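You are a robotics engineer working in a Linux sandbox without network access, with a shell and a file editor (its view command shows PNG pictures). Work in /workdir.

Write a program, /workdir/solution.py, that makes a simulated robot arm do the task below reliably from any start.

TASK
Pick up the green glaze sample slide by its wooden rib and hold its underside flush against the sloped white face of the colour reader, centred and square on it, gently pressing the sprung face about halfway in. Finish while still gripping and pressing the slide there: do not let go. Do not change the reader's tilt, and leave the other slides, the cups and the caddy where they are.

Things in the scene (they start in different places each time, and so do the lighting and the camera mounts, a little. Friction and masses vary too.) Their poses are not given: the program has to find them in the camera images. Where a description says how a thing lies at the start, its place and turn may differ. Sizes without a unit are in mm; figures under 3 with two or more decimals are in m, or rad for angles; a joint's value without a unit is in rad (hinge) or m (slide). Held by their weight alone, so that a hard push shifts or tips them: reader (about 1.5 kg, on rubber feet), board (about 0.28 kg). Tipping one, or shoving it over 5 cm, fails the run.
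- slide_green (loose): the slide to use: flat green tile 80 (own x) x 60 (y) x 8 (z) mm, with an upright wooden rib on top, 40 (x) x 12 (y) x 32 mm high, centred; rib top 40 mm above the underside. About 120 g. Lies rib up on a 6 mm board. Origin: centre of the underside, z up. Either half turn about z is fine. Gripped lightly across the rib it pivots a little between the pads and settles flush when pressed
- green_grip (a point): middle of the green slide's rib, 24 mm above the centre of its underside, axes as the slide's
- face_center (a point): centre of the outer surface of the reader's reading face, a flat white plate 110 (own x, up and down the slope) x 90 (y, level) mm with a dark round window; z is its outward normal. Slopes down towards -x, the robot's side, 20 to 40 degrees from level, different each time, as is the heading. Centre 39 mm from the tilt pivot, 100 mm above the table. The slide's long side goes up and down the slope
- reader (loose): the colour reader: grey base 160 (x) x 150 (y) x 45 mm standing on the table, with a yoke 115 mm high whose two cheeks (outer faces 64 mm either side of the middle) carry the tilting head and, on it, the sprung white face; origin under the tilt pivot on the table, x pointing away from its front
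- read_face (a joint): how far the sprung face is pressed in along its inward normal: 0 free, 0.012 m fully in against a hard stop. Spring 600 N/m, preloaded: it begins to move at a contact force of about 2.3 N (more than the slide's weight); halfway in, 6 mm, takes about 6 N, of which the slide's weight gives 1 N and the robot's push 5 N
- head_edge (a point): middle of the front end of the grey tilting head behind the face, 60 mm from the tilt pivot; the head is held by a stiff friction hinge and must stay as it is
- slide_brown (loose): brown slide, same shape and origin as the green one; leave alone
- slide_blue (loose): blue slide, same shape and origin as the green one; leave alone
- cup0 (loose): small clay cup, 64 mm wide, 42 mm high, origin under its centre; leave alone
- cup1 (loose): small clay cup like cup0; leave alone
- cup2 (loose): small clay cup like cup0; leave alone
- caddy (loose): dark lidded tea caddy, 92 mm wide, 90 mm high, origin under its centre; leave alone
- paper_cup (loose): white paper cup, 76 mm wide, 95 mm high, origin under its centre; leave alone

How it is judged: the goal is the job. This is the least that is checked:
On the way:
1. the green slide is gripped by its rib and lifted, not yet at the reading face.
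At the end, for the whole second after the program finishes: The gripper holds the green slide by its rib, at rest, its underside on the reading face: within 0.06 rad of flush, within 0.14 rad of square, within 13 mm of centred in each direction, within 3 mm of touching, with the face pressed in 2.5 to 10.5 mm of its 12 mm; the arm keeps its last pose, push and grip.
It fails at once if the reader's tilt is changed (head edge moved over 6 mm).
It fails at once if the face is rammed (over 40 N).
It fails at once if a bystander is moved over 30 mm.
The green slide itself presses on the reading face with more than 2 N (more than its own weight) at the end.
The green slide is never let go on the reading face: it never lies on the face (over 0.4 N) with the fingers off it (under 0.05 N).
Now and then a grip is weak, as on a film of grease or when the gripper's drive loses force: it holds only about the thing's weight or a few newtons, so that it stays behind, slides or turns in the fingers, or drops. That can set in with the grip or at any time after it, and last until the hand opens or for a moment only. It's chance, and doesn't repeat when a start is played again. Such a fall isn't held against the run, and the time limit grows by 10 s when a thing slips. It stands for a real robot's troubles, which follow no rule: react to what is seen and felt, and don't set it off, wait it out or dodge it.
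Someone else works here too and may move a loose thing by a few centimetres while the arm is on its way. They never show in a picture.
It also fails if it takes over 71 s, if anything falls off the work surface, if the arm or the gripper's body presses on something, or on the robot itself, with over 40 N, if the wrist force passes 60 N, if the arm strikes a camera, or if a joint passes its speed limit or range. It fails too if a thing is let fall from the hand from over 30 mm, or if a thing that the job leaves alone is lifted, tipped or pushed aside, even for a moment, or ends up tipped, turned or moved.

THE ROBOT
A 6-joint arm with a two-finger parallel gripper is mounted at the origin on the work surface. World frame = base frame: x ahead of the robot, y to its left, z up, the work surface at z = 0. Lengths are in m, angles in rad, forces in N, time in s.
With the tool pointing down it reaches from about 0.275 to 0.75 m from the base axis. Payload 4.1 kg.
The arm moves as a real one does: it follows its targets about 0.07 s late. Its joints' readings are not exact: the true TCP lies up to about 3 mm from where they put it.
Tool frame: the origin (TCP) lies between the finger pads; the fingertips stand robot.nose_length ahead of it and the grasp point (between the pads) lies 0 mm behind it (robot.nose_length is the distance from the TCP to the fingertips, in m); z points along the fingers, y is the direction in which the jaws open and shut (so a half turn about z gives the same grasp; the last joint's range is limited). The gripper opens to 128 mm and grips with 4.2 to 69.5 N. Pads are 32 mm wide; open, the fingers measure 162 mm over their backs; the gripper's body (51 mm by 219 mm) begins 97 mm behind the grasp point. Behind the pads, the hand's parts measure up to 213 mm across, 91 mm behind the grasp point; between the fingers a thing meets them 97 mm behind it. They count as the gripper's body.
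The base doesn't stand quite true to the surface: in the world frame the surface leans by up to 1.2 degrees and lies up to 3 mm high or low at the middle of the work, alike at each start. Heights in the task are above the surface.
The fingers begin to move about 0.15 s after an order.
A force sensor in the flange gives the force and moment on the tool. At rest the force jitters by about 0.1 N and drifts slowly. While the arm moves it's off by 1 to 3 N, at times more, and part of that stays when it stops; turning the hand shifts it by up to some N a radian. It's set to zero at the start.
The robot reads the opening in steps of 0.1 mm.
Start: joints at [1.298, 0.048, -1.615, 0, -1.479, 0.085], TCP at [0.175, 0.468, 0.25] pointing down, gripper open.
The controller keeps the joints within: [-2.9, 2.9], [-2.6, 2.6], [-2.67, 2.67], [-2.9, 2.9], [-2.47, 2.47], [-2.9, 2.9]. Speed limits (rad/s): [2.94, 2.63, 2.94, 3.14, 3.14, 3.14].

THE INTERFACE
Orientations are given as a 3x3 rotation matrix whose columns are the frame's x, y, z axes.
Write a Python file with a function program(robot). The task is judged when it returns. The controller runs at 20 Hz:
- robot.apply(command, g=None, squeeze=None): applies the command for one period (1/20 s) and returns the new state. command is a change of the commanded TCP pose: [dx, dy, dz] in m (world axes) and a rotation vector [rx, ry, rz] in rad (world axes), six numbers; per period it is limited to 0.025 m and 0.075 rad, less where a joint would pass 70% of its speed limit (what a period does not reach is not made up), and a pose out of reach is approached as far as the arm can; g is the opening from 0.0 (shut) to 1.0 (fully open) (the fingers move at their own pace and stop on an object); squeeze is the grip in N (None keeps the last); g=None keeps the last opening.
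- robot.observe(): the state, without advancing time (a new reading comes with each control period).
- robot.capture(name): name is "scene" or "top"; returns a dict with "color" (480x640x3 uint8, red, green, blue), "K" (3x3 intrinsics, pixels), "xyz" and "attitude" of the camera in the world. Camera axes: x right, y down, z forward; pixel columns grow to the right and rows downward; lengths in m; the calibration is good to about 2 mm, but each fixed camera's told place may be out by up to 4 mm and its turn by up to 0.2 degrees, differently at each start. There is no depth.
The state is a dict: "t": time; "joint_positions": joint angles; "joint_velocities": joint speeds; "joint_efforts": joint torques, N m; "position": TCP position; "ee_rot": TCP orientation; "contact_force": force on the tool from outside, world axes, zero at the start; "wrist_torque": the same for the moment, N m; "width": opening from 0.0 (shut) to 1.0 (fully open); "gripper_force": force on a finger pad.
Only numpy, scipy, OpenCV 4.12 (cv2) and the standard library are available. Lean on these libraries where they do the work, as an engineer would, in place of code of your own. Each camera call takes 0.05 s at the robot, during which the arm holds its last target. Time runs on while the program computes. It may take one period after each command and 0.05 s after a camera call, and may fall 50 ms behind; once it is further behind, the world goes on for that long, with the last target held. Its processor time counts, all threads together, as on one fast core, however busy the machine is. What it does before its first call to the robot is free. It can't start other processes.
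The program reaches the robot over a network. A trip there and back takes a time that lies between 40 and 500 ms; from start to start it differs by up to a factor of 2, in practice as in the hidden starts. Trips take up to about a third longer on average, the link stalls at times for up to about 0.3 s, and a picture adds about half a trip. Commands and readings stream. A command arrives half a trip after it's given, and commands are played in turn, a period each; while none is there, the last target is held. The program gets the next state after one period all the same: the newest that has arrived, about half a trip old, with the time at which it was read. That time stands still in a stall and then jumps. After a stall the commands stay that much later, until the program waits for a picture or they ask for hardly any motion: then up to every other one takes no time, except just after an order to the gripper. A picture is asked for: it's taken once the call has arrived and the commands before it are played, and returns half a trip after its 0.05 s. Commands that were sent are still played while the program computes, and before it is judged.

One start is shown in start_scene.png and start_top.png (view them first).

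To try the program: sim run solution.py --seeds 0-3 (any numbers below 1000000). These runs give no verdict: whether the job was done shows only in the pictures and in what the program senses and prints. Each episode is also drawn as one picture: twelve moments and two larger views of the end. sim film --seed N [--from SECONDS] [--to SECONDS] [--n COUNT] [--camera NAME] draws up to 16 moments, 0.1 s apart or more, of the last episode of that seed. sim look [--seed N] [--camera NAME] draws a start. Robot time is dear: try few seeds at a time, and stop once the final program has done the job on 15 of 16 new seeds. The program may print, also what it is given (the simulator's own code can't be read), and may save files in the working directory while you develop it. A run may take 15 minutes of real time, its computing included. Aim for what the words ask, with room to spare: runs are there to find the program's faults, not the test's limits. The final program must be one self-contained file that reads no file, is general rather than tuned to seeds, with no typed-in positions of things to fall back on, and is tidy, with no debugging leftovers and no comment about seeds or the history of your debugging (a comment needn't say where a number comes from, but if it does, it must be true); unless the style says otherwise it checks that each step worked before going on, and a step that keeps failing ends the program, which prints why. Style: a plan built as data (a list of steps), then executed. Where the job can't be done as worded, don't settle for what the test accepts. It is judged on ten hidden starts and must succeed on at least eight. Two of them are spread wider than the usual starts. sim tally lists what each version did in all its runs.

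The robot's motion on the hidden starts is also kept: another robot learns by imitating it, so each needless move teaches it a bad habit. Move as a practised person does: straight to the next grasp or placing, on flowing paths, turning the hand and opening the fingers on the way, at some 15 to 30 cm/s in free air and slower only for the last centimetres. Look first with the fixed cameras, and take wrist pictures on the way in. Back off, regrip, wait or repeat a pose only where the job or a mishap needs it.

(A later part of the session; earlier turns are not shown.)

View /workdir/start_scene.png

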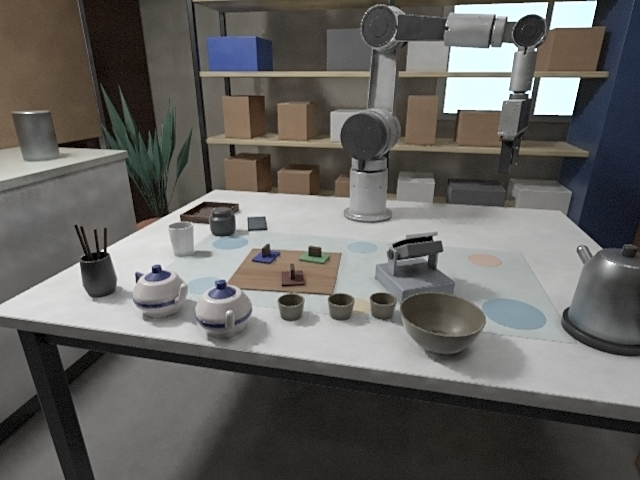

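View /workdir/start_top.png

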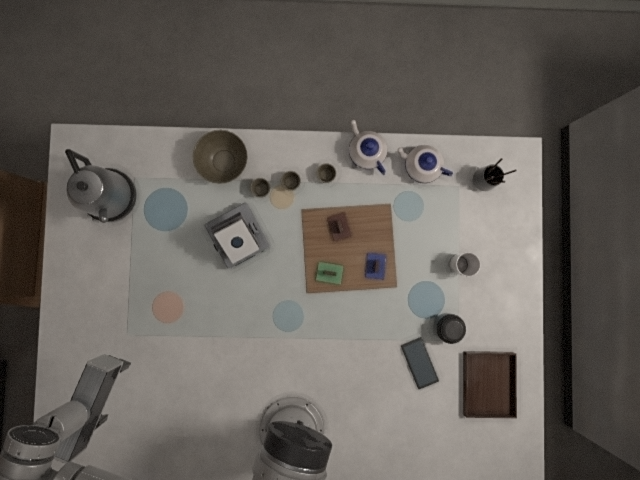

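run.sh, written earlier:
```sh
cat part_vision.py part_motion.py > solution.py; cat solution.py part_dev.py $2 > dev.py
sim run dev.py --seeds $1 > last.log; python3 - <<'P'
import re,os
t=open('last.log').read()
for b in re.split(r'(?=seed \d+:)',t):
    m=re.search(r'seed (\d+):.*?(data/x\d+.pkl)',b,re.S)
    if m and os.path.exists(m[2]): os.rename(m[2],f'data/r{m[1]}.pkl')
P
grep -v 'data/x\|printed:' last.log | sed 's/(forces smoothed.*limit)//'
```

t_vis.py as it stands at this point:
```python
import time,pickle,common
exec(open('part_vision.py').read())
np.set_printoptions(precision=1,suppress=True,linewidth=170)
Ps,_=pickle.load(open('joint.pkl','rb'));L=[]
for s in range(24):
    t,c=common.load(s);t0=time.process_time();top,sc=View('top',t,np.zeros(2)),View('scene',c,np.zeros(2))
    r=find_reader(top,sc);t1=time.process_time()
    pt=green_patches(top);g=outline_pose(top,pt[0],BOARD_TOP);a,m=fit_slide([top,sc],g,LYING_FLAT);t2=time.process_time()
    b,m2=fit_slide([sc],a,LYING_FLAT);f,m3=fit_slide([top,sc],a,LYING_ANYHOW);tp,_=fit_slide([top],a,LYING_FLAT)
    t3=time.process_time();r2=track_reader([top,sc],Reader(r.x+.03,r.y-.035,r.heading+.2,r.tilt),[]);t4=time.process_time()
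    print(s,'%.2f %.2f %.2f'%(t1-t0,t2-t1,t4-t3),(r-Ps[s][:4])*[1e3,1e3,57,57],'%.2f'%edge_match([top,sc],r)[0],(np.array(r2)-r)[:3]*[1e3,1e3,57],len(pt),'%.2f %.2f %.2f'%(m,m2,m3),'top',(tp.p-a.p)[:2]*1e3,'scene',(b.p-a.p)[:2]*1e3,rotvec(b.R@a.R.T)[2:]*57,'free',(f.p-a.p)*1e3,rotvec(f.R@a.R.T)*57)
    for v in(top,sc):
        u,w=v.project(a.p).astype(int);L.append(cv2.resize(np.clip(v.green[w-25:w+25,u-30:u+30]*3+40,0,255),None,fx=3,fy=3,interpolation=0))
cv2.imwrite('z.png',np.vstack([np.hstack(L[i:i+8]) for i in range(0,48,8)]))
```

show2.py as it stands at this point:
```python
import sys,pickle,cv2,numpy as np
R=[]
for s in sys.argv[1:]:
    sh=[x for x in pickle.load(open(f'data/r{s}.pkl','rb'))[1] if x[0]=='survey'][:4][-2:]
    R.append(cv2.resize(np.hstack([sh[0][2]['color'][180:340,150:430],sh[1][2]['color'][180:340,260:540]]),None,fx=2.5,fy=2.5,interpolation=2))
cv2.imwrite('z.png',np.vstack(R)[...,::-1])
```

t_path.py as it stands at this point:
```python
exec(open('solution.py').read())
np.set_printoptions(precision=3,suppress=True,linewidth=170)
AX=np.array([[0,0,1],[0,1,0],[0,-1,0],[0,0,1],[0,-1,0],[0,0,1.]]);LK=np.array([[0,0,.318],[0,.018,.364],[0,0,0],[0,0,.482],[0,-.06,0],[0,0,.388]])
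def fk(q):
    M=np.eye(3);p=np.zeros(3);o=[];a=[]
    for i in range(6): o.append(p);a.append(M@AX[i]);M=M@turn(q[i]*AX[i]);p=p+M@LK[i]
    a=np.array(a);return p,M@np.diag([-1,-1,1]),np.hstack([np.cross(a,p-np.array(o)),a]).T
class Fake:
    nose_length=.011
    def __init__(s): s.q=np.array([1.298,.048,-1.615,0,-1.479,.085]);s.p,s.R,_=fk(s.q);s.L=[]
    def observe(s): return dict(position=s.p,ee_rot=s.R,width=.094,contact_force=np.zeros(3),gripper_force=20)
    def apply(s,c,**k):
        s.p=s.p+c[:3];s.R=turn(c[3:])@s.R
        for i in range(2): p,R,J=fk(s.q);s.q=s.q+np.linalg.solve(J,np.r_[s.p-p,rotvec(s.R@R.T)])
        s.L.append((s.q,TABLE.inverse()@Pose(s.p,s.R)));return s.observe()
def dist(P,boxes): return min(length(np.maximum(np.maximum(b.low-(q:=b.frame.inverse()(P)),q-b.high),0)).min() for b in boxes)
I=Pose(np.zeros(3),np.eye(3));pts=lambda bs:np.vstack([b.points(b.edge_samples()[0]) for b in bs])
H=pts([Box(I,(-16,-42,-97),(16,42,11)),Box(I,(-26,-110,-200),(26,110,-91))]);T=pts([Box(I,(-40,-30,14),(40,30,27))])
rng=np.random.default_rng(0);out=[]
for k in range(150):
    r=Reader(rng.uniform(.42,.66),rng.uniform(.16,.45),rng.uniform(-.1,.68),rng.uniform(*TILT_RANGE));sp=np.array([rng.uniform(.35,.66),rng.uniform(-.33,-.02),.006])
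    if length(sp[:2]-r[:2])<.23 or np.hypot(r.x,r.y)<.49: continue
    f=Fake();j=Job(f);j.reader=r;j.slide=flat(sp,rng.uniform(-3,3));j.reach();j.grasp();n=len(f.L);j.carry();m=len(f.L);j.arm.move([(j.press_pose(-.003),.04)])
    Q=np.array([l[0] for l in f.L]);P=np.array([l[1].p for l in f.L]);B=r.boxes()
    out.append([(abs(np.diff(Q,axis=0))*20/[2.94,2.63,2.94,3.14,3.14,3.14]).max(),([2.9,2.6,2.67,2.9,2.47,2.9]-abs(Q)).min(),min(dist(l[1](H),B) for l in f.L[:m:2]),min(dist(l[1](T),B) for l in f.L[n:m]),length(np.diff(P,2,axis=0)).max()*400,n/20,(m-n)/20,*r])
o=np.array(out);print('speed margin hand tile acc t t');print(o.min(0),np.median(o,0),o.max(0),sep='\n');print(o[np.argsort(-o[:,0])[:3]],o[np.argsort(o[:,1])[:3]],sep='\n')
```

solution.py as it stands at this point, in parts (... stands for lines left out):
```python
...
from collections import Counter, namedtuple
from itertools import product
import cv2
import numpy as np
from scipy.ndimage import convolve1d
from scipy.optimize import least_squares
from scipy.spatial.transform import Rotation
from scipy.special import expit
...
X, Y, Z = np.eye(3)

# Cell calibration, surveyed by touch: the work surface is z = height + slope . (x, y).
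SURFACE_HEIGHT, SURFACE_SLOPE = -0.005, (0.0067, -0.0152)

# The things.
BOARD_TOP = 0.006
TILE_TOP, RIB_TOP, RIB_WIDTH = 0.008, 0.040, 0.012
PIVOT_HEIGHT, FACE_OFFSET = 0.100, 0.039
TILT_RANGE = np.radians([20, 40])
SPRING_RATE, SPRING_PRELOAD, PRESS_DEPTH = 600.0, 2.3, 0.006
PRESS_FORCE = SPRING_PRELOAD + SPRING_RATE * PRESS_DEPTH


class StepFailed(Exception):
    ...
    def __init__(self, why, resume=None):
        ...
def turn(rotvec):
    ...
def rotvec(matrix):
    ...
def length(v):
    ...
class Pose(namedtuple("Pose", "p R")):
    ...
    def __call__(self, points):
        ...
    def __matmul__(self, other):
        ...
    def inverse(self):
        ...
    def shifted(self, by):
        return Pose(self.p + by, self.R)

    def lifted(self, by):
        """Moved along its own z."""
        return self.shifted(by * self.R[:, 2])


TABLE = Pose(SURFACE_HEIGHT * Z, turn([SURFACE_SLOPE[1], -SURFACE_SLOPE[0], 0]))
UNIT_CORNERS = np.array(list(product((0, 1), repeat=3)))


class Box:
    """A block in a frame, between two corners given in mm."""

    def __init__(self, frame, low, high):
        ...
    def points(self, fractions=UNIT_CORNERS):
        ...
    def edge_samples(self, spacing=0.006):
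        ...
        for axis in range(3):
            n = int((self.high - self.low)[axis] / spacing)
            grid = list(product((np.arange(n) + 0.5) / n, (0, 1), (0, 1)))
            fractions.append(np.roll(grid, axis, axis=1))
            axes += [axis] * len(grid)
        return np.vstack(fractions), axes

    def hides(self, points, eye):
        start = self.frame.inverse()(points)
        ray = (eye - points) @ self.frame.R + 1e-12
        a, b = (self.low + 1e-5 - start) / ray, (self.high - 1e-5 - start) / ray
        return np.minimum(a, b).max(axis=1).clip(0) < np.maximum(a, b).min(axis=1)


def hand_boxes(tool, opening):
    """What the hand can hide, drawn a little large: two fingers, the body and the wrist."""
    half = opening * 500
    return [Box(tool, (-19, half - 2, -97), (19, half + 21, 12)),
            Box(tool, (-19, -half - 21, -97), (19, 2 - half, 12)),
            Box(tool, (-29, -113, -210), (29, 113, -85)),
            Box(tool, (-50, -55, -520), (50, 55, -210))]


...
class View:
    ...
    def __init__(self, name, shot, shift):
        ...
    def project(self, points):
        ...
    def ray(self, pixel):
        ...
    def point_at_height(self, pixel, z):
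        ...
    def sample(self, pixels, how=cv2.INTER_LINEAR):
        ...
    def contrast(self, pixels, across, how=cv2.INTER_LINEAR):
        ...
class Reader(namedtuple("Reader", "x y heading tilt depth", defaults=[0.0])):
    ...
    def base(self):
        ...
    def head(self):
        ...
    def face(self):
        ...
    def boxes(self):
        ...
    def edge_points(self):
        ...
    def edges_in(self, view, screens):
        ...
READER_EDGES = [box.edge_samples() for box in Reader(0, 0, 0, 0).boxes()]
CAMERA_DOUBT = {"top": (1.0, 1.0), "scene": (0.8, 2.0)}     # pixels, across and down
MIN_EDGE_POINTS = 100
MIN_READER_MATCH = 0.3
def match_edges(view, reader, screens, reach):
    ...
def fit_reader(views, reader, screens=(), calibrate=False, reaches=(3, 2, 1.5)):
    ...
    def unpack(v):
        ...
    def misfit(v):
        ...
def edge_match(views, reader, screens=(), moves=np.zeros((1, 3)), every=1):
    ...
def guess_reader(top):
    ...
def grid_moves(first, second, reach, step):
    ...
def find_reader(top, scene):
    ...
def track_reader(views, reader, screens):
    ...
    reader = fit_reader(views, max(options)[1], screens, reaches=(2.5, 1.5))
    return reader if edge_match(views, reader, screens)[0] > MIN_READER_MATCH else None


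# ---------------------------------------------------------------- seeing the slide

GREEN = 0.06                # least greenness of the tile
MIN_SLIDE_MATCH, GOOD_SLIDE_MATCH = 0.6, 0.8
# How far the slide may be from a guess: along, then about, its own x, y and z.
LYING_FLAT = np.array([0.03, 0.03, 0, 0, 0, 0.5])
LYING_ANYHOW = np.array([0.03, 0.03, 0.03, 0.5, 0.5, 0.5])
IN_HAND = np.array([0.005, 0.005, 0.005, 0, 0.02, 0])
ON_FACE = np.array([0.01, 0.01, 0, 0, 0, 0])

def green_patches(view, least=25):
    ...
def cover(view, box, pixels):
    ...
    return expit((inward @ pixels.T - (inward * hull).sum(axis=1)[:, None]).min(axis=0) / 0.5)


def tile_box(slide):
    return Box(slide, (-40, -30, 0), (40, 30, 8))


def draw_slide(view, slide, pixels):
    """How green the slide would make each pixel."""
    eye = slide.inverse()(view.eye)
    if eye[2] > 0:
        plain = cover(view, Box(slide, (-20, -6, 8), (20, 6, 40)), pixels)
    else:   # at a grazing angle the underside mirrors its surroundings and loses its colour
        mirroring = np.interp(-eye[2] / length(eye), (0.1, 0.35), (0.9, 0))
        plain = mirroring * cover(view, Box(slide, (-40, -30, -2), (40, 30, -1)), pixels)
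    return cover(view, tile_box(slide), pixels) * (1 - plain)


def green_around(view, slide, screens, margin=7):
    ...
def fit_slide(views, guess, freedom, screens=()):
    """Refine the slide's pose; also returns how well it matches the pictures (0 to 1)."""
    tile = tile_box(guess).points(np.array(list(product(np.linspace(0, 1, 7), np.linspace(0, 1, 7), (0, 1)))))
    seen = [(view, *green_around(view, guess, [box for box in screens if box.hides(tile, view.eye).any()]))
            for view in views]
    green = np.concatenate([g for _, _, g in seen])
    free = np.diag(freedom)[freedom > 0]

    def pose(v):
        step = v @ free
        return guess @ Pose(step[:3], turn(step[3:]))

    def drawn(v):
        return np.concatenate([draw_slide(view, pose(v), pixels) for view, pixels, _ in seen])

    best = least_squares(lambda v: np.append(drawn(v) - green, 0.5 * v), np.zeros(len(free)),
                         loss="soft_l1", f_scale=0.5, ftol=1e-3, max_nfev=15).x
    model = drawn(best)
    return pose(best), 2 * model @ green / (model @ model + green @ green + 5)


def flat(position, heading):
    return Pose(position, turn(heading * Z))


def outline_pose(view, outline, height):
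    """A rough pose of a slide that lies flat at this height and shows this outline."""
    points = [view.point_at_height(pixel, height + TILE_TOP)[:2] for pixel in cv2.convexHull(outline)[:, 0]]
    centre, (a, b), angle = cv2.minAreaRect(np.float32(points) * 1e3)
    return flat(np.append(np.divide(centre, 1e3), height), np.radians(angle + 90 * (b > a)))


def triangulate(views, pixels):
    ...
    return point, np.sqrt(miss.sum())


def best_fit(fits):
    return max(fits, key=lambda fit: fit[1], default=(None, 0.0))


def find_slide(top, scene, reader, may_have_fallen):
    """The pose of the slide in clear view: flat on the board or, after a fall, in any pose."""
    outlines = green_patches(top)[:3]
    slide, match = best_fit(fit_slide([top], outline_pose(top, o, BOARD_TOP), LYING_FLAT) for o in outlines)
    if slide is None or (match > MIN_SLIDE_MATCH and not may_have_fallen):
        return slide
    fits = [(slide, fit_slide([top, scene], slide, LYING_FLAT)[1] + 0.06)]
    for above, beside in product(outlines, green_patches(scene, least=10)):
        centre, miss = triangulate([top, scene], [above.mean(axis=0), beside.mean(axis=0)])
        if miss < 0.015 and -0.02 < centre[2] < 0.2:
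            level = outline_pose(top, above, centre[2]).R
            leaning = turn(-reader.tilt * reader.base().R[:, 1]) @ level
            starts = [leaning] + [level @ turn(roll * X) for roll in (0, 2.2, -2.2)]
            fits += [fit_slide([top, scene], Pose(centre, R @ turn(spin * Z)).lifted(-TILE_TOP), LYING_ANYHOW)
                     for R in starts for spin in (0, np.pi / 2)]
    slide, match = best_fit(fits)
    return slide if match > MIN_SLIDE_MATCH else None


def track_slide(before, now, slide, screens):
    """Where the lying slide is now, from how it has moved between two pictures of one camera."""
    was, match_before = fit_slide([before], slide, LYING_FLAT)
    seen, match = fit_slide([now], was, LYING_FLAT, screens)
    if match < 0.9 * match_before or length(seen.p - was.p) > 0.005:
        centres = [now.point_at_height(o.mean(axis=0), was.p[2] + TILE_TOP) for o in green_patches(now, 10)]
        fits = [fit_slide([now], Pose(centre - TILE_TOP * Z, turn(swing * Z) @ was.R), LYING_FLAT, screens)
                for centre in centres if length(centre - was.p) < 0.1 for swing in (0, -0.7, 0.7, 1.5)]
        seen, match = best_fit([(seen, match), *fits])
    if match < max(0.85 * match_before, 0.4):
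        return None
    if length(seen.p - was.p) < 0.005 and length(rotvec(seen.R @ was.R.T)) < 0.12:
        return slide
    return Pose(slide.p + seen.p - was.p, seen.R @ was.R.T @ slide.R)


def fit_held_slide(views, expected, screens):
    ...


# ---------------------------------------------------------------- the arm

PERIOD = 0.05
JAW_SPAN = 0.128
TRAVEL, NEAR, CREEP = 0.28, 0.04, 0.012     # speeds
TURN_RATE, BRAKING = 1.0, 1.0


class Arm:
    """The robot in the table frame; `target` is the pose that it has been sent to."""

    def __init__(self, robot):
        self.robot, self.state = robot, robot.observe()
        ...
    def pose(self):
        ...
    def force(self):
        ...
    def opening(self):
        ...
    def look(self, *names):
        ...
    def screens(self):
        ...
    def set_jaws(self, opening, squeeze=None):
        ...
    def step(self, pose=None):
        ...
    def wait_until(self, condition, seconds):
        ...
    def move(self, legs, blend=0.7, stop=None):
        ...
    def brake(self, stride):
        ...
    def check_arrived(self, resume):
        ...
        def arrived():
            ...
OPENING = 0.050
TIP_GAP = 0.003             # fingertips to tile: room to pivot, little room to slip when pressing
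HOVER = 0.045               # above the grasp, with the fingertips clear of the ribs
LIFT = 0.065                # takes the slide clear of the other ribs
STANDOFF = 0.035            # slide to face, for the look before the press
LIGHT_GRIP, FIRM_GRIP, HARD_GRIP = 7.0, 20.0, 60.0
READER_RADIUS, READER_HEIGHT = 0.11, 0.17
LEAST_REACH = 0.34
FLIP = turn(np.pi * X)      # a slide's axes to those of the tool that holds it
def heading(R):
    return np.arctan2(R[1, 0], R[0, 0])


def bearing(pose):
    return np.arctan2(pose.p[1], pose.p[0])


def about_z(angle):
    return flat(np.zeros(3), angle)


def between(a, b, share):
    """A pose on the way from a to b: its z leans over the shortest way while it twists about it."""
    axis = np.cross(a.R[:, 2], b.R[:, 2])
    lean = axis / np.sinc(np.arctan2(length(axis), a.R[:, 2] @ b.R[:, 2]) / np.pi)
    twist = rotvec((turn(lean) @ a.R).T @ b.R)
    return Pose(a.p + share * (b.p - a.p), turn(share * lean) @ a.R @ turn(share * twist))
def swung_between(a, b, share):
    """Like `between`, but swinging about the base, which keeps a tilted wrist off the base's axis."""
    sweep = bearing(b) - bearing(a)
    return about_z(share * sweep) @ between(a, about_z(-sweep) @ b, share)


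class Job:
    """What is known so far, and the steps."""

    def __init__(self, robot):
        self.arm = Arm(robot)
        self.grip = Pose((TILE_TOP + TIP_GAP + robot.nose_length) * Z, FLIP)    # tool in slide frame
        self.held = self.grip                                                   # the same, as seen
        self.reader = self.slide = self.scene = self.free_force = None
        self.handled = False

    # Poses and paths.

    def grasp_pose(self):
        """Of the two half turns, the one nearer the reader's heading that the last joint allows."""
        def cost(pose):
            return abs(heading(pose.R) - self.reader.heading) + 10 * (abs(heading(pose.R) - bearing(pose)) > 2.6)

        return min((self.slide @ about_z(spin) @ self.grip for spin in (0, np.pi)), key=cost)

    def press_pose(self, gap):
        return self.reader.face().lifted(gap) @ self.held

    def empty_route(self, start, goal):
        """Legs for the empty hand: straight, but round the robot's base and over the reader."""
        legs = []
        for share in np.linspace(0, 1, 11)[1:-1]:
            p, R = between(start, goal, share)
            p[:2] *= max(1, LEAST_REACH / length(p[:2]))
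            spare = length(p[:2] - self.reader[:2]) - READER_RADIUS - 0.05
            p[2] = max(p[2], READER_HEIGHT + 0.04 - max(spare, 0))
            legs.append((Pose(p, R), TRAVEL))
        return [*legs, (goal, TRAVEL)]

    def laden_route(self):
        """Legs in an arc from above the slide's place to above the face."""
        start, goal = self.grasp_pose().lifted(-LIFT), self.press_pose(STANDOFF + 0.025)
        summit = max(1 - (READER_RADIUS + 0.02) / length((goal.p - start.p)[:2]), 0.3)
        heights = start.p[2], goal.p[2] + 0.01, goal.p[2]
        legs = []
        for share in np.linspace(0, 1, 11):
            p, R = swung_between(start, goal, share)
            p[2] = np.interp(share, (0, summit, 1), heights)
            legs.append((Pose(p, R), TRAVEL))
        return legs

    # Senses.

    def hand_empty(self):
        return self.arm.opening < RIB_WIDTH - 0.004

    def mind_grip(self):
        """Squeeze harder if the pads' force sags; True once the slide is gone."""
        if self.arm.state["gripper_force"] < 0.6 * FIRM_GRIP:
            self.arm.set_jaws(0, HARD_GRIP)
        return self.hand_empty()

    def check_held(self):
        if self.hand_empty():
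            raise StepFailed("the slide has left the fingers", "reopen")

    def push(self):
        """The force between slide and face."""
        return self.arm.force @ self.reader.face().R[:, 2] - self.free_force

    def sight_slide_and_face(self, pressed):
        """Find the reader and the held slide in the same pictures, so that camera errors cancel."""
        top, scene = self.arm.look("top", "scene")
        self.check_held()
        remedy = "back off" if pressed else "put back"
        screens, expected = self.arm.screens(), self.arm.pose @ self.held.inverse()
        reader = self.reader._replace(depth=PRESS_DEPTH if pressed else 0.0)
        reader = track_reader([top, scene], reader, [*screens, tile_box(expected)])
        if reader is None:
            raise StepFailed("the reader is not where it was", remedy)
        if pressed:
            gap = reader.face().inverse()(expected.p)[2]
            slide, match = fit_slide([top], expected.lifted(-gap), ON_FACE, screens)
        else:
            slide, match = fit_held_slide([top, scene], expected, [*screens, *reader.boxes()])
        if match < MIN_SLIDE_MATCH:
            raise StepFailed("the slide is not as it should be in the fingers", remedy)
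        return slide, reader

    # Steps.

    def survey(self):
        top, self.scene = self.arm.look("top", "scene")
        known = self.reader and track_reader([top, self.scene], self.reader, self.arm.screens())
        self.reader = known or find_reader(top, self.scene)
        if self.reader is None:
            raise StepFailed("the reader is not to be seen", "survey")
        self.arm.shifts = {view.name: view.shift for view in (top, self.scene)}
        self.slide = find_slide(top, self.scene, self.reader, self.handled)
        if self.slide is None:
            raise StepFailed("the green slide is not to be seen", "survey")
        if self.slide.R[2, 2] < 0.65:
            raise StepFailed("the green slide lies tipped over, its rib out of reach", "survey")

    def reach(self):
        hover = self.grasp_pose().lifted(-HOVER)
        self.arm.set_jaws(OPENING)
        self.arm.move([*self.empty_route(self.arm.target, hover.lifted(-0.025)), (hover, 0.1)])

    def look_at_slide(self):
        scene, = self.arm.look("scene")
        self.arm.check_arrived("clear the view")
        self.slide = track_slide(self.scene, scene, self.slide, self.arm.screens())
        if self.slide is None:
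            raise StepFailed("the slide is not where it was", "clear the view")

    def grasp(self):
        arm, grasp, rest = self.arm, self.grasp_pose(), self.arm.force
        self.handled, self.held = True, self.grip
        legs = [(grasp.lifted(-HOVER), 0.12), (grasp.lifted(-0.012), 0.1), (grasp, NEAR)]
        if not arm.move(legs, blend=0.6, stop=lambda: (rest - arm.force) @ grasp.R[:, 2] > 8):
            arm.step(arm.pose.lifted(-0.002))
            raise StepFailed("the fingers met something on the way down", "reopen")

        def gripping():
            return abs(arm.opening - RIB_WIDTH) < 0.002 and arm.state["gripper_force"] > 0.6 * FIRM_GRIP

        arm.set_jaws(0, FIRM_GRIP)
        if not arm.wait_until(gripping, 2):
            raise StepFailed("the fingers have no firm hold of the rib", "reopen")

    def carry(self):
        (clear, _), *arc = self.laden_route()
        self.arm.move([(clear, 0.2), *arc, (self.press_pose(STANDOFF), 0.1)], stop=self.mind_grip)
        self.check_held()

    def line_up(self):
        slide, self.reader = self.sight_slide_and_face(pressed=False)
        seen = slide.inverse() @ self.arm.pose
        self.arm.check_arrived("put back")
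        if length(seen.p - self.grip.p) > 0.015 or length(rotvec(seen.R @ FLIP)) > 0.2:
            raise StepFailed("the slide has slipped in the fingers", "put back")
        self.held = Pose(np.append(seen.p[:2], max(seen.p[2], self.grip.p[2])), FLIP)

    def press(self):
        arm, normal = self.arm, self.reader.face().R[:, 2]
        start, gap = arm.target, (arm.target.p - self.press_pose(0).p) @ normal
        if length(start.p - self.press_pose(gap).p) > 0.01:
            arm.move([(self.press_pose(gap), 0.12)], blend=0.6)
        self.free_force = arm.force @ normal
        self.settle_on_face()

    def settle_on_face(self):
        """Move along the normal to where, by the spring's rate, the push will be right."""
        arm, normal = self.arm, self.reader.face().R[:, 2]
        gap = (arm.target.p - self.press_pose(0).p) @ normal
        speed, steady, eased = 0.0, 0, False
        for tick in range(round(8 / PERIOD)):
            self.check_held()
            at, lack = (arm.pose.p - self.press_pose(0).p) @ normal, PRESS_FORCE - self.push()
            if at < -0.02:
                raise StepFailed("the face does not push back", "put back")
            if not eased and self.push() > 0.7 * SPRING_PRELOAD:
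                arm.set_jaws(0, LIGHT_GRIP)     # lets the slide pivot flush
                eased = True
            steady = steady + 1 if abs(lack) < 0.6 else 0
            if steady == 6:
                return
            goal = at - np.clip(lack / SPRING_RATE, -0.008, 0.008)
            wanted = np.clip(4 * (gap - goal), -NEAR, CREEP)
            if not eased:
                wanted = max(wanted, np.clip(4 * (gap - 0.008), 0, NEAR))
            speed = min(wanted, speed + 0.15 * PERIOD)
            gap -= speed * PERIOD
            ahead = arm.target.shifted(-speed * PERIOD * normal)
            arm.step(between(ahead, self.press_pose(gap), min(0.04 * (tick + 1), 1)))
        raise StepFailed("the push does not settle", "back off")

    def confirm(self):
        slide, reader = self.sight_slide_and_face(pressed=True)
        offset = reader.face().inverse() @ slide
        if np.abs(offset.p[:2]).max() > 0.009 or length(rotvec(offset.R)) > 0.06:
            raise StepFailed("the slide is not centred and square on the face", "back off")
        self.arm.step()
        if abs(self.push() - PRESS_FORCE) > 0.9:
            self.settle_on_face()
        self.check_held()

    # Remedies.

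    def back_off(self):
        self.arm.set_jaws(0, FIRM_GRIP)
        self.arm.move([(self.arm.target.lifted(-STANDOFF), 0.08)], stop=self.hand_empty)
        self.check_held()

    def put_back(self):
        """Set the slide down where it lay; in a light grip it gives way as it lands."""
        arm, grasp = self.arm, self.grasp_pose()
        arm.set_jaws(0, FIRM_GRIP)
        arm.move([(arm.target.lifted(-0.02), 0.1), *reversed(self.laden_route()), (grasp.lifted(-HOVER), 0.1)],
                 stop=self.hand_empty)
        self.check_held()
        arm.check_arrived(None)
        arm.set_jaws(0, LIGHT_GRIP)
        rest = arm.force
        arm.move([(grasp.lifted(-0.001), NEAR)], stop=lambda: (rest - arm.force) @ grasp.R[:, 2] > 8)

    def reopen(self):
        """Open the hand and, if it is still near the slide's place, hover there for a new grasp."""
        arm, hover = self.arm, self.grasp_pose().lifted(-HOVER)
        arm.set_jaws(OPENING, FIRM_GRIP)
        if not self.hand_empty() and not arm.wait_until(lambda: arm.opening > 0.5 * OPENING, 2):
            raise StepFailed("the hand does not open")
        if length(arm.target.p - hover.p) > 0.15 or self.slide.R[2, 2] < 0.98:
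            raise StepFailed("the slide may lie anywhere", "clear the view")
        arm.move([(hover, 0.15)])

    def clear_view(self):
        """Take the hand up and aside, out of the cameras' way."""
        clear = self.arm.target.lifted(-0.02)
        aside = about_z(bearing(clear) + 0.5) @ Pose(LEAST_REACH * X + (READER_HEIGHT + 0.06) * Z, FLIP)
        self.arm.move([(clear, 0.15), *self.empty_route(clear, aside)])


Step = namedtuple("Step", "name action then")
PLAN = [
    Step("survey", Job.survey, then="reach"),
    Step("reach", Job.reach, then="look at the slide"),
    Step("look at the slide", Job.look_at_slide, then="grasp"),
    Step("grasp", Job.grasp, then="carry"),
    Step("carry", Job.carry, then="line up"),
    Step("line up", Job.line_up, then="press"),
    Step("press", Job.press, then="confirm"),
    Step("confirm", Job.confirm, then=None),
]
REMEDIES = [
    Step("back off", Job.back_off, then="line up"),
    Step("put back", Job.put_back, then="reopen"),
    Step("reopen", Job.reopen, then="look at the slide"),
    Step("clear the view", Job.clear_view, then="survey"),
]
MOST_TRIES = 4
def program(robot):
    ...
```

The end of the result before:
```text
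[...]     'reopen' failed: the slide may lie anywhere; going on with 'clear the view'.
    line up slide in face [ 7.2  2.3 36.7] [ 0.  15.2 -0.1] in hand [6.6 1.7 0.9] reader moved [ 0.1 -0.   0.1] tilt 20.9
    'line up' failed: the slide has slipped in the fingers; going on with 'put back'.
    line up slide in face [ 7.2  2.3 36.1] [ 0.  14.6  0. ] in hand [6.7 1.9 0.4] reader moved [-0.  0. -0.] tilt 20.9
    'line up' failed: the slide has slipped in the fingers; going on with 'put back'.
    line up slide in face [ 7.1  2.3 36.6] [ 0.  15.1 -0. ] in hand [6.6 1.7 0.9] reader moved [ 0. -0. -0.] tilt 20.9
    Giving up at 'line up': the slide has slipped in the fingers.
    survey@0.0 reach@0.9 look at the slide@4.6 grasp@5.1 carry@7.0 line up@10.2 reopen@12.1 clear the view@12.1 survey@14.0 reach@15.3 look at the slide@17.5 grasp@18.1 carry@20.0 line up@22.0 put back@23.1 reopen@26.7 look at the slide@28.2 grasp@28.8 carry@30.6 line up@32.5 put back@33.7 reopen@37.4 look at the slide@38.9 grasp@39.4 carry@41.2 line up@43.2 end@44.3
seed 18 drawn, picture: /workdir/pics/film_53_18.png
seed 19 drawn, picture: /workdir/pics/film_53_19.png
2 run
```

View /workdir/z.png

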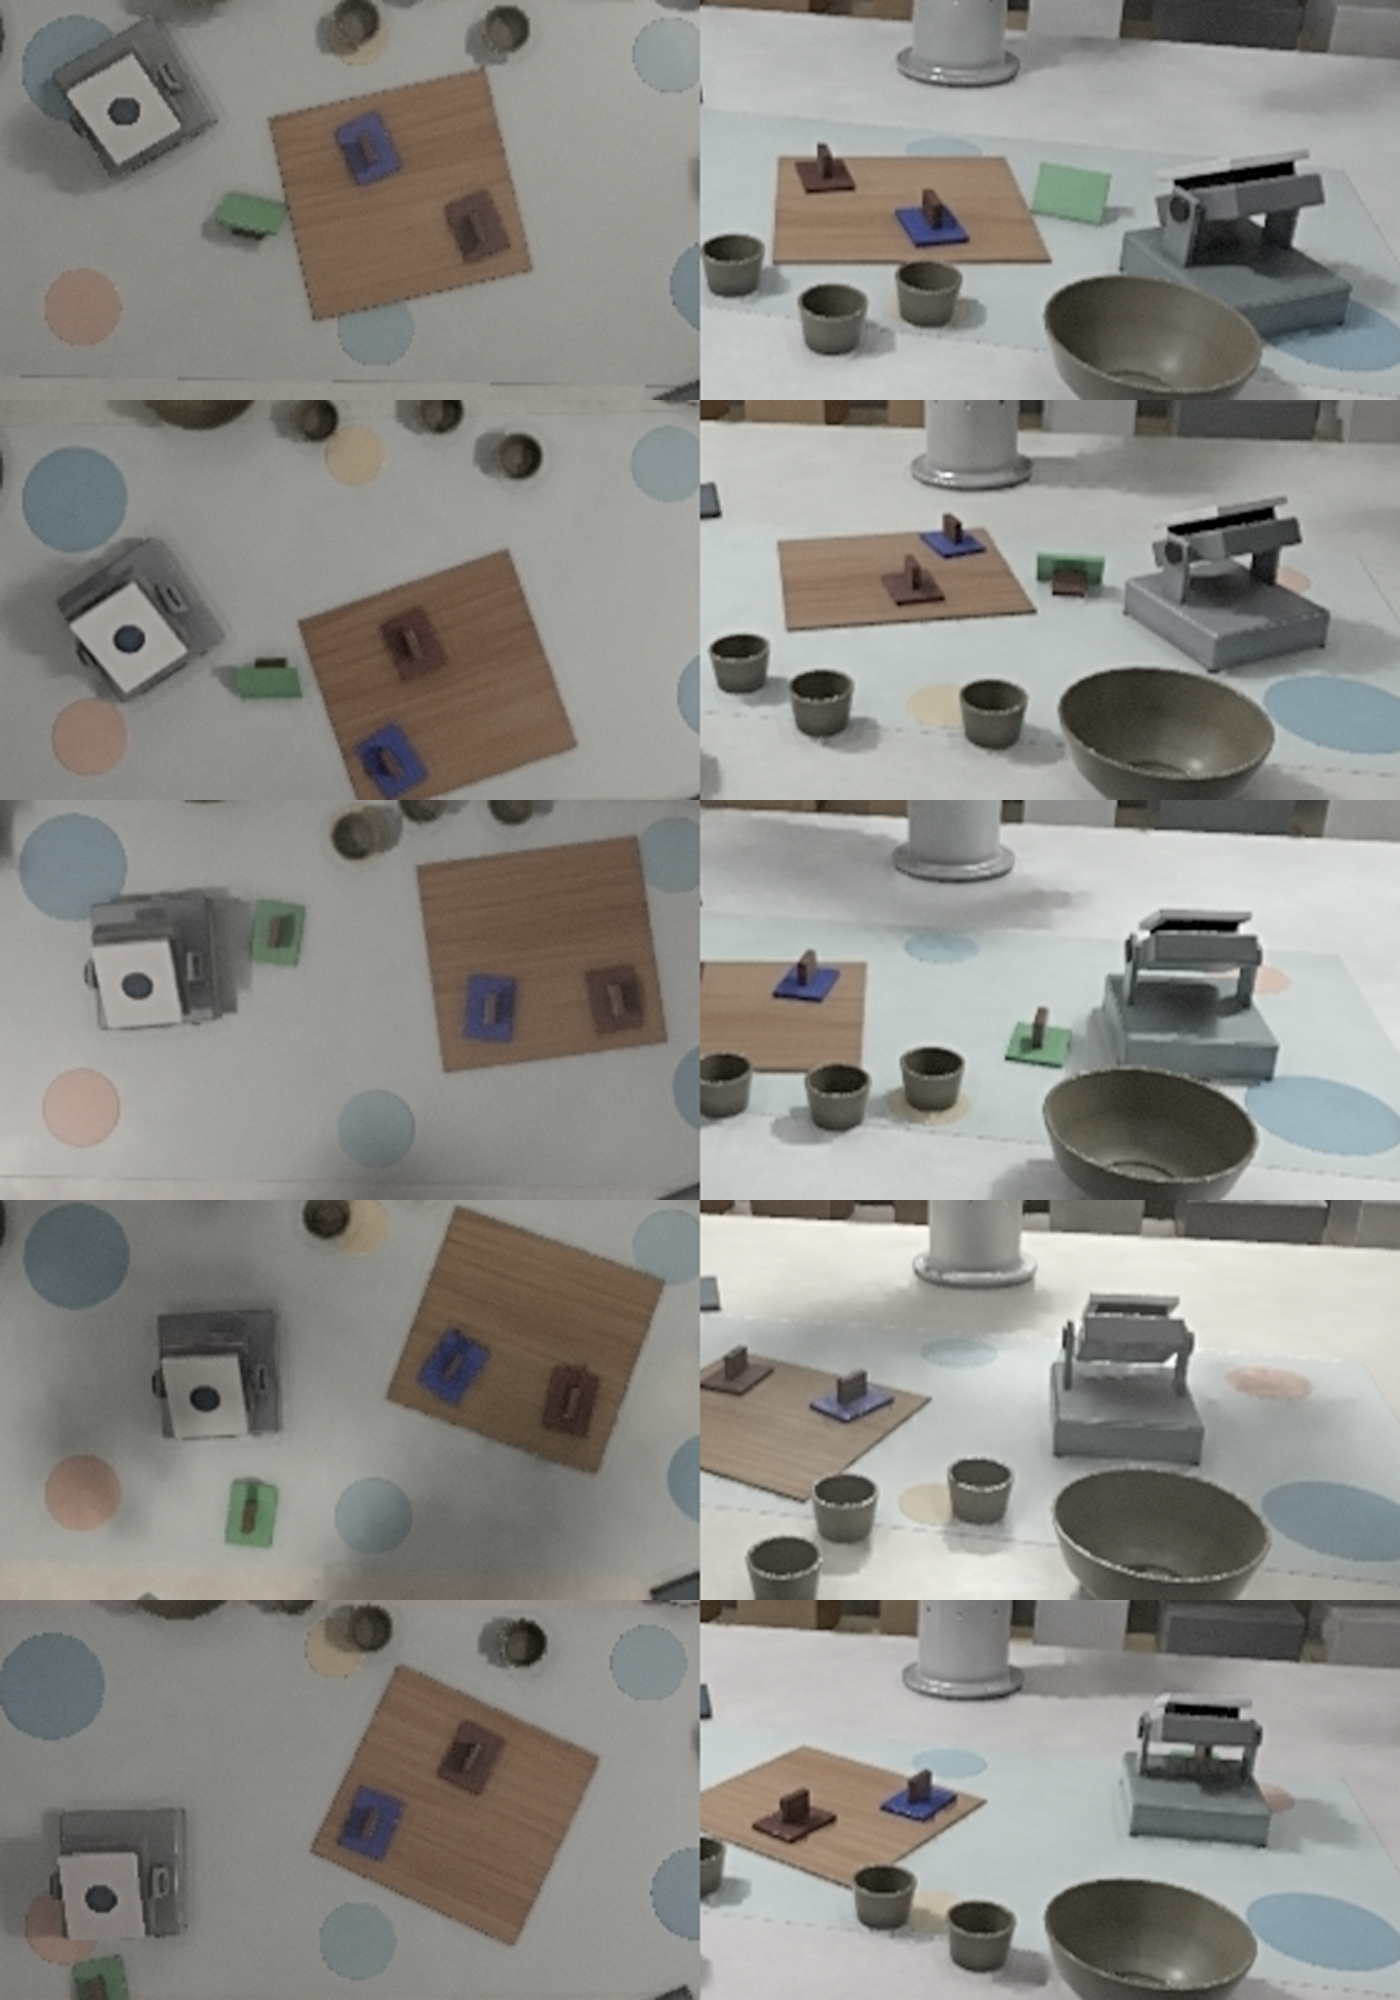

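```bash
cd /workdir; python3 - <<'E'
def rep(s,a,b):
    assert s.count(a)==1,(s.count(a),a); return s.replace(a,b)
s=open('part_vision.py').read()
s=rep(s,'''    def hides(self, points, eye):''','''    def contains(self, points):
        local = self.frame.inverse()(points)
        return np.all((local > self.low) & (local < self.high), axis=1)

    def hides(self, points, eye):''')
s=rep(s,'''    tile = tile_box(guess).points(np.array(list(product(np.linspace(0, 1, 7), np.linspace(0, 1, 7), (0, 1)))))
    seen = [(view, *green_around(view, guess, [box for box in screens if box.hides(tile, view.eye).any()]))
''','''    seen = [(view, *green_around(view, guess, [box for box in screens if hidden_share(view, guess, [box])]))
''')
s=rep(s,'''def draw_slide(''','''def hidden_share(view, slide, screens):
    points = tile_box(slide).points(np.mgrid[0:1:7j, 0:1:7j, 0:1:2j].reshape(3, -1).T)
    return np.any([box.hides(points, view.eye) for box in screens], axis=0).mean()


def draw_slide(''')
s=rep(s,'"""What the hand can hide, drawn','"""The hand, drawn')
s=rep(s,"TILE_TOP, RIB_TOP, RIB_WIDTH = 0.008, 0.040, 0.012","TILE_SIZE, TILE_TOP = (0.080, 0.060), 0.008\nRIB_LENGTH, RIB_WIDTH = 0.040, 0.012")
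s=rep(s,"MIN_SLIDE_MATCH, GOOD_SLIDE_MATCH = 0.6, 0.8","MIN_SLIDE_MATCH, GOOD_SLIDE_MATCH, SURE_SLIDE_MATCH = 0.6, 0.8, 0.93")
open('part_vision.py','w').write(s)

s=open('part_motion.py').read()
a=s.index("def find_slide");b=s.index("def track_slide")
s=s[:a]+'''def find_slide(top, scene, reader, may_have_fallen):
    """The pose of the slide in clear view: flat at the board's height or, after a fall, in any pose."""
    outlines, screens = green_patches(top)[:3], reader.boxes()
    slide, match = best_fit(fit_slide([top], outline_pose(top, outline, BOARD_TOP), LYING_FLAT, screens)
                            for outline in outlines)
    if slide and may_have_fallen and (match < SURE_SLIDE_MATCH or hidden_share(top, slide, screens) > 0.3):
        fits = [(slide, fit_slide([top, scene], slide, LYING_FLAT, screens)[1] + 0.03)]
        for above, beside in product(outlines, green_patches(scene, least=10)):
            centre, miss = triangulate([top, scene], [above.mean(axis=0), beside.mean(axis=0)])
            if miss < 0.015 and -0.02 < centre[2] < 0.2:
                level = outline_pose(top, above, centre[2]).R
                as_face = turn(-reader.tilt * reader.base().R[:, 1]) @ level
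                rests = as_face, level, level @ turn(TIPPED * X), level @ turn(-TIPPED * X)
                starts = [Pose(centre, R).lifted(-TILE_TOP / 2) @ about_z(spin)
                          for R, spin in product(rests, (0, np.pi / 2))]
                fits += [fit_slide([top, scene], start, LYING_ANYHOW, screens) for start in starts]
        slide, match = best_fit(fits)
    return slide if match > MIN_SLIDE_MATCH else None


'''+s[b:]
s=rep(s,'''def about_z(angle):
    return flat(np.zeros(3), angle)


''','')
a=s.index("    def grasp_pose");b=s.index("    def press_pose")
s=s[:a]+'''    def handier(self, tool):
        """Of the two half turns, the one nearer the reader's heading that the last joint allows."""
        def cost(pose):
            return abs(heading(pose.R) - bearing(pose)) > 2.6, abs(heading(pose.R) - self.reader.heading)

        return min(tool, tool @ about_z(np.pi), key=cost)

    def has_room(self, tool, opening=OPENING):
        """Whether the arm reaches this pose with the hand clear of the reader."""
        hand = np.vstack([box.points(box.edge_samples()[0]) for box in hand_boxes(tool, opening)])
        stretch = length(tool.lifted(-WRIST_LENGTH).p - SHOULDER_HEIGHT * Z)
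        return STRETCH[0] < stretch < STRETCH[1] and not any(b.contains(hand).any() for b in self.reader.boxes())

    def grasp_pose(self):
        return self.handier(self.slide @ self.grip)

    def ways_to_shift(self):
        """(width, grasp, release): by the rib's ends, away from the reader."""
        away = (self.slide.p - self.reader.base().p) * [1, 1, 0]
        away /= length(away)
        grasp = self.handier(self.slide @ about_z(np.pi / 2) @ self.grip)
        for distance in np.arange(0.02, 0.12, 0.01):
            if self.has_room(self.grasp_pose().shifted((distance - 0.015) * away)):
                yield RIB_LENGTH, grasp, grasp.shifted(distance * away + 0.002 * Z)

    def ways_to_right(self):
        """(width, grasp, release): by the tile's ends, rolled over its low edge until it settles flat."""
        level = np.abs(self.slide.R[2, :2]).argmin()
        up = self.slide.R[:, 1 - level] * np.sign(self.slide.R[2, 1 - level])
        axis = np.cross(self.slide.R[:, 2], up) * [1, 1, 0]
        axis /= length(axis)
        hold = self.slide(TILE_TOP / 2 * Z) + 0.01 * up
        foot = hold - (TILE_SIZE[1 - level] / 2 + 0.01) * up
        upright, roll = np.column_stack([np.cross(Z, axis), axis, -Z]), turn(1.2 * axis)
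        for lean in (0.6, 0.4, 0.8, 0.2):
            grasp = self.handier(Pose(hold, turn(-lean * axis) @ upright))
            yield TILE_SIZE[level], grasp, Pose(foot + roll @ (hold - foot) + 0.008 * Z, roll @ grasp.R)

'''+s[b:]
s=rep(s,"for share in np.linspace(0, 1, 11)[1:-1]:","for share in np.linspace(0, 1, 11):")
s=rep(s,'''        if self.slide.R[2, 2] < 0.65:
            raise StepFailed("the green slide lies tipped over, its rib out of reach", "survey")
''','''        if self.slide_tipped() or not self.has_room(self.grasp_pose()):
            raise StepFailed("the hand can't get at the rib", "free the rib")
''')
s=rep(s,'''    def hand_empty(self):''','''    def slide_tipped(self):
        return self.slide.R[2, 2] < 0.65

    def hand_empty(self):''')
a=s.index("    def reach(self)");b=s.index("    def carry")
s=s[:a]+'''    def reach(self):
        self.hover_over(self.grasp_pose(), OPENING)

    def look_at_slide(self):
        if hidden_share(self.scene, self.slide, self.reader.boxes()) < 0.3:
            scene, = self.arm.look("scene")
            self.slide = track_slide(self.scene, scene, self.slide, self.arm.screens())
        self.arm.check_arrived("clear the view")
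        if self.slide is None:
            raise StepFailed("the slide is not where it was", "clear the view")

    def grasp(self):
        self.held = self.grip
        self.take_hold(self.grasp_pose(), RIB_WIDTH)

'''+s[b:]
a=s.index("    def settle_on_face");b=s.index("    def confirm")
settle=s[a:b]; s=s[:a]+s[b:]
s=rep(s,'''    # Steps.
''','''    # Motions that several steps share.

    def hover_over(self, grasp, opening):
        hover = grasp.lifted(-HOVER)
        self.arm.set_jaws(opening)
        self.arm.move([*self.empty_route(self.arm.target, hover.lifted(-0.025)), (hover, 0.1)])

    def lower(self, legs):
        """Move along the legs, but stop and ease off at a push against the fingers. True if there is none."""
        arm, rest = self.arm, self.arm.force
        free = arm.move(legs, blend=0.6, stop=lambda: (rest - arm.force) @ arm.target.R[:, 2] > BUMP_FORCE)
        if not free:
            arm.step(arm.pose.lifted(-0.002))
        return free

    def take_hold(self, grasp, width):
        def gripping():
            return abs(arm.opening - width) < 0.002 and arm.state["gripper_force"] > 0.6 * FIRM_GRIP

        arm, self.handled = self.arm, True
        if not self.lower([(grasp.lifted(-HOVER), 0.12), (grasp.lifted(-0.012), 0.1), (grasp, NEAR)]):
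            raise StepFailed("the fingers met something on the way down", "reopen")
        arm.set_jaws(0, FIRM_GRIP)
        arm.wait_until(lambda: gripping() or self.hand_empty(), 2)
        if not gripping():
            raise StepFailed("the fingers have no firm hold", "reopen")

    def let_go(self):
        arm, width = self.arm, self.arm.opening
        opening = np.clip(width + 0.03, OPENING, JAW_SPAN)
        arm.set_jaws(opening, FIRM_GRIP)
        if not self.hand_empty() and not arm.wait_until(lambda: arm.opening > opening - 0.015, 2):
            raise StepFailed("the hand does not open")

'''+settle+'''    # Steps.
''')
s=rep(s,'''        rest = arm.force
        arm.move([(grasp.lifted(-0.001), NEAR)], stop=lambda: (rest - arm.force) @ grasp.R[:, 2] > 8)
''','''        self.lower([(grasp.lifted(-0.001), NEAR)])
''')
a=s.index("        arm, hover = self.arm, self.grasp_pose()");b=s.index("    def clear_view")
s=s[:a]+'''        hover = self.grasp_pose().lifted(-HOVER)
        way = self.arm.target.inverse() @ hover
        self.let_go()
        if length(way.p) > 0.15 or length(rotvec(way.R)) > 1 or self.slide.R[2, 2] < 0.98:
            raise StepFailed("the slide may lie anywhere", "clear the view")
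        self.arm.move([(hover, 0.15)])

    def free_rib(self):
        """Right a slide that has tipped over, or shift one that lies too near the reader."""
        ways = self.ways_to_right() if self.slide_tipped() else self.ways_to_shift()
        for width, grasp, release in ways:
            if all(self.has_room(pose.lifted(-back), width + 0.03)
                   for pose, back in product((grasp, release), (0, HOVER))):
                break
        else:
            raise StepFailed("the slide lies where the hand has no room to take it")
        self.hover_over(grasp, width + 0.03)
        self.arm.check_arrived("clear the view")
        self.take_hold(grasp, width)
        self.arm.move([(between(grasp, release, 0.3).shifted(0.015 * Z), 0.1), (release, 0.1)])
        self.let_go()

'''+s[b:]
s=rep(s,"clear = self.arm.target.lifted(-0.02)","clear = self.arm.target.shifted(0.03 * Z)")
s=rep(s,"TURN_RATE, BRAKING = 1.0, 1.0\n","TURN_RATE, BRAKING = 0.9, 1.0\nSHOULDER_HEIGHT, WRIST_LENGTH = 0.318, 0.388\nSTRETCH = (0.26, 0.83)                      # shoulder to wrist, as the elbow allows\nBUMP_FORCE = 8.0\n")
open('part_motion.py','w').write(s)
s=open('part_vision.py').read()
s=rep(s,'''TABLE = Pose(''','''def about_z(angle):
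    return Pose(np.zeros(3), turn(angle * Z))


TABLE = Pose(''')
s=rep(s,'''def flat(position, heading):
    return Pose(position, turn(heading * Z))


''','')
s=rep(s,"return flat(np.append(np.divide(centre, 1e3), height), np.radians(angle + 90 * (b > a)))","return about_z(np.radians(angle + 90 * (b > a))).shifted(np.append(np.divide(centre, 1e3), height))")
s=rep(s,"PIVOT_HEIGHT, FACE","TIPPED = 2.2                # roll of a slide that leans on its rib\nPIVOT_HEIGHT, FACE")
open('part_vision.py','w').write(s)
E
cat part_vision.py part_motion.py > solution.py; sed -i 's/flat(sp,rng.uniform(-3,3))/about_z(rng.uniform(-3,3)).shifted(sp)/' t_path.py; python3 t_path.py | head -4
cat > t_fall.py <<'E'
import sys,pickle
exec(open('t_path.py').read().split("def dist")[0])
for s in sys.argv[1:]:
    log,shots,info=pickle.load(open(f'data/r{s}.pkl','rb')); r=Reader(*info[-1][1]['reader'])
    V=[View(n,c,info[-1][2][n]) for _,n,c,_ in [x for x in shots if x[0]=='survey'][:4][-2:]]
    j=Job(Fake());j.reader=r;j.slide=a=find_slide(*V,r,True)
    print(s,a.p,a.R[2],'%.2f'%fit_slide(V[:1],outline_pose(V[0],green_patches(V[0])[0],.006),LYING_FLAT)[1],j.has_room(j.grasp_pose()),[[j.has_room(p.lifted(-b),w+.03) for p in(g,rl) for b in(0,HOVER)] for w,g,rl in (j.ways_to_right() if j.slide_tipped() else j.ways_to_shift())][:4])
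E
python3 t_fall.py 14 15 16 17 18 19
```

```text
speed margin hand tile acc t t
[ 0.191  0.057  0.026  0.016  0.603  4.     2.2    0.42   0.162 -0.091  0.349  0.   ]
[0.276 0.49  0.046 0.03  0.818 4.65  2.95  0.561 0.313 0.279 0.532 0.   ]
[0.569 0.784 0.046 0.03  0.894 5.3   4.1   0.66  0.447 0.674 0.696 0.   ]
14 [0.603 0.206 0.006] [0. 0. 1.] 0.97 False [[True, True, True, True], [True, True, True, True], [True, True, True, True], [True, True, True, True]]
15 [0.496 0.182 0.03 ] [ 0.003 -0.814 -0.581] 0.81 True [[True, True, False, True], [True, True, False, np.False_], [True, True, False, True], [True, True, np.False_, np.False_]]
16 [0.434 0.164 0.032] [-0.003  0.797 -0.603] 0.76 False [[False, True, np.False_, np.False_], [False, True, np.False_, np.False_], [False, False, True, True], [False, True, np.False_, np.False_]]
17 [0.595 0.152 0.006] [0. 0. 1.] 0.98 False [[True, True, True, True], [True, True, True, True], [True, True, True, True], [True, True, True, True]]
18 [0.351 0.18  0.006] [0. 0. 1.] 0.96 True [[True, True, True, True], [True, True, True, True], [True, True, True, True], [True, True, True, True]]
19 [0.289 0.348 0.006] [0. 0. 1.] 0.96 True [[False, True, False, True], [False, True, False, True], [False, True, True, True], [False, True, True, True]]
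```

```bash
cd /workdir; python3 - <<'E'
s=open('part_motion.py').read()
a=s.index("        upright, roll = ");b=s.index("    def press_pose")
s=s[:a]+'''        upright = np.column_stack([np.cross(Z, axis), axis, -Z])
        for spin, lean in product((0, 0.7, -0.7, 1.4, -1.4), (0.6, 0.4, 0.8, 0.1)):
            grasp, roll = self.handier(Pose(hold, turn(-lean * axis) @ upright)), turn(spin * Z) @ turn(1.15 * axis)
            place = foot + roll @ (hold - foot) + 0.008 * Z + 0.02 * self.away_from_reader()
            yield TILE_SIZE[level], grasp, Pose(place, roll @ grasp.R)

'''+s[b:]
s=s.replace('''        away = (self.slide.p - self.reader.base().p) * [1, 1, 0]
        away /= length(away)
''','''        away = self.away_from_reader()
''').replace('''    def ways_to_shift''','''    def away_from_reader(self):
        away = (self.slide.p - self.reader.base().p) * [1, 1, 0]
        return away / length(away)

    def ways_to_shift''')
s=s.replace('''    Step("clear the view"''','''    Step("free the rib", Job.free_rib, then="clear the view"),
    Step("clear the view"''')
open('part_motion.py','w').write(s)
E
cat part_vision.py part_motion.py > solution.py; sed -i 's/\[\[j.has_room/[all([j.has_room/; s/for b in(0,HOVER)\] for/for b in(0,HOVER)]) for/; s/())\]\[:4\]/())]/' t_fall.py; python3 t_fall.py 15 16;  bash run.sh 15-17 inj_drop2.py; bash run.sh 19 inj_drop3.py
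```

```text
15 [0.496 0.182 0.03 ] [ 0.003 -0.814 -0.581] 0.81 True [True, True, True, False, True, False, True, False, True, True, True, True, True, True, True, False, True, True, True, True]
16 [0.434 0.164 0.032] [-0.003  0.797 -0.603] 0.76 False [False, False, False, False, False, False, False, False, False, False, False, True, False, False, False, True, False, False, False, False]
seed 15: ran (35.38 s, 0.62 s of it while the program computed)
  peaks : {'wrist_N': 20.02, 'joint_speed': 0.63}
    'line up' failed: the slide has left the fingers; going on with 'reopen'.
    'reopen' failed: the slide may lie anywhere; going on with 'clear the view'.
    'survey' failed: the hand can't get at the rib; going on with 'free the rib'.
    line up slide in face [-1.5  1.8 35.4] [-0.   1.8 -0.1] in hand [-2.7  1.4 -0.6] reader moved [ 0.1 -0.1  0.1] tilt 29.3
    confirm slide in face [0.7 1.3 0. ] [ 0.1 -0.1  0.1] in hand [-2.1  2.7 -2.9] reader moved [-0.3  0.1 -0.1] tilt 29.3
    Holding the slide on the face with 6.0 N.
    survey@0.0 reach@0.7 look at the slide@3.4 grasp@3.8 carry@5.5 line up@7.9 reopen@8.6 clear the view@8.6 survey@10.8 free the rib@11.8 clear the view@18.5 survey@21.0 reach@21.7 look at the slide@23.9 grasp@24.3 carry@26.0 line up@28.3 press@29.2 confirm@32.8 end@33.6
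    push 5.91 grip 7.0 opening 11.9
seed 16: ran (14.52 s, 0.44 s of it while the program computed)
  peaks : {'wrist_N': 6.3, 'joint_speed': 0.27}
    'carry' failed: the slide has left the fingers; going on with 'reopen'.
    'reopen' failed: the slide may lie anywhere; going on with 'clear the view'.
    'survey' failed: the hand can't get at the rib; going on with 'free the rib'.
    Giving up at 'free the rib': the slide lies where the hand has no room to take it.
    survey@0.0 reach@0.9 look at the slide@4.2 grasp@4.7 carry@6.6 reopen@9.3 clear the view@9.3 survey@11.3 free the rib@12.6 end@12.6
seed 17: ran (28.75 s, 0.28 s of it while the program computed)
  peaks : {'wrist_N': 5.63, 'joint_speed': 0.29}
    'carry' failed: the slide has left the fingers; going on with 'reopen'.
    'reopen' failed: the slide may lie anywhere; going on with 'clear the view'.
    line up slide in face [ 1.6  1.9 32.8] [-0.  -2.1 -0.2] in hand [ 0.1  1.2 -3. ] reader moved [-0.4 -0.1  0.1] tilt 28.6
    confirm slide in face [-7.6  2.4 -0. ] [ 0.1 -0.1  0.2] in hand [-9.2  3.5  1.2] reader moved [-0.6  0.2 -0.2] tilt 28.6
    Holding the slide on the face with 5.6 N.
    survey@0.0 reach@0.9 look at the slide@4.9 grasp@5.3 carry@7.2 reopen@10.1 clear the view@10.1 survey@12.2 reach@13.2 look at the slide@16.1 grasp@16.6 carry@18.4 line up@20.8 press@21.7 confirm@25.9 end@26.9
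    push 5.96 grip 7.0 opening 11.9
seed 15 drawn, picture: /workdir/pics/film_56_15.png
seed 16 drawn, picture: /workdir/pics/film_56_16.png
seed 17 drawn, picture: /workdir/pics/film_56_17.png
3 run
seed 19: ran (28.24 s, 0.24 s of it while the program computed)
  peaks : {'wrist_N': 5.24, 'joint_speed': 0.25}
    'line up' failed: the slide has left the fingers; going on with 'reopen'.
    'reopen' failed: the slide may lie anywhere; going on with 'clear the view'.
    line up slide in face [-2.5  3.2 30.1] [ 0.  -0.2 -0. ] in hand [-3.   2.7 -5.6] reader moved [0. 0. 0.] tilt 20.9
    confirm slide in face [-1.1  0.9 -0. ] [-0.  -0.1 -0. ] in hand [-4.8  3.2 -8.6] reader moved [-0.2  0.   0. ] tilt 20.9
    Holding the slide on the face with 5.7 N.
    survey@0.0 reach@0.9 look at the slide@4.6 grasp@5.1 carry@6.9 line up@10.2 reopen@12.0 clear the view@12.0 survey@14.2 reach@15.2 look at the slide@17.7 grasp@17.7 carry@19.6 line up@21.5 press@22.6 confirm@25.2 end@26.3
    push 5.72 grip 7.0 opening 11.9
seed 19 drawn, picture: /workdir/pics/film_57_19.png
1 run
```

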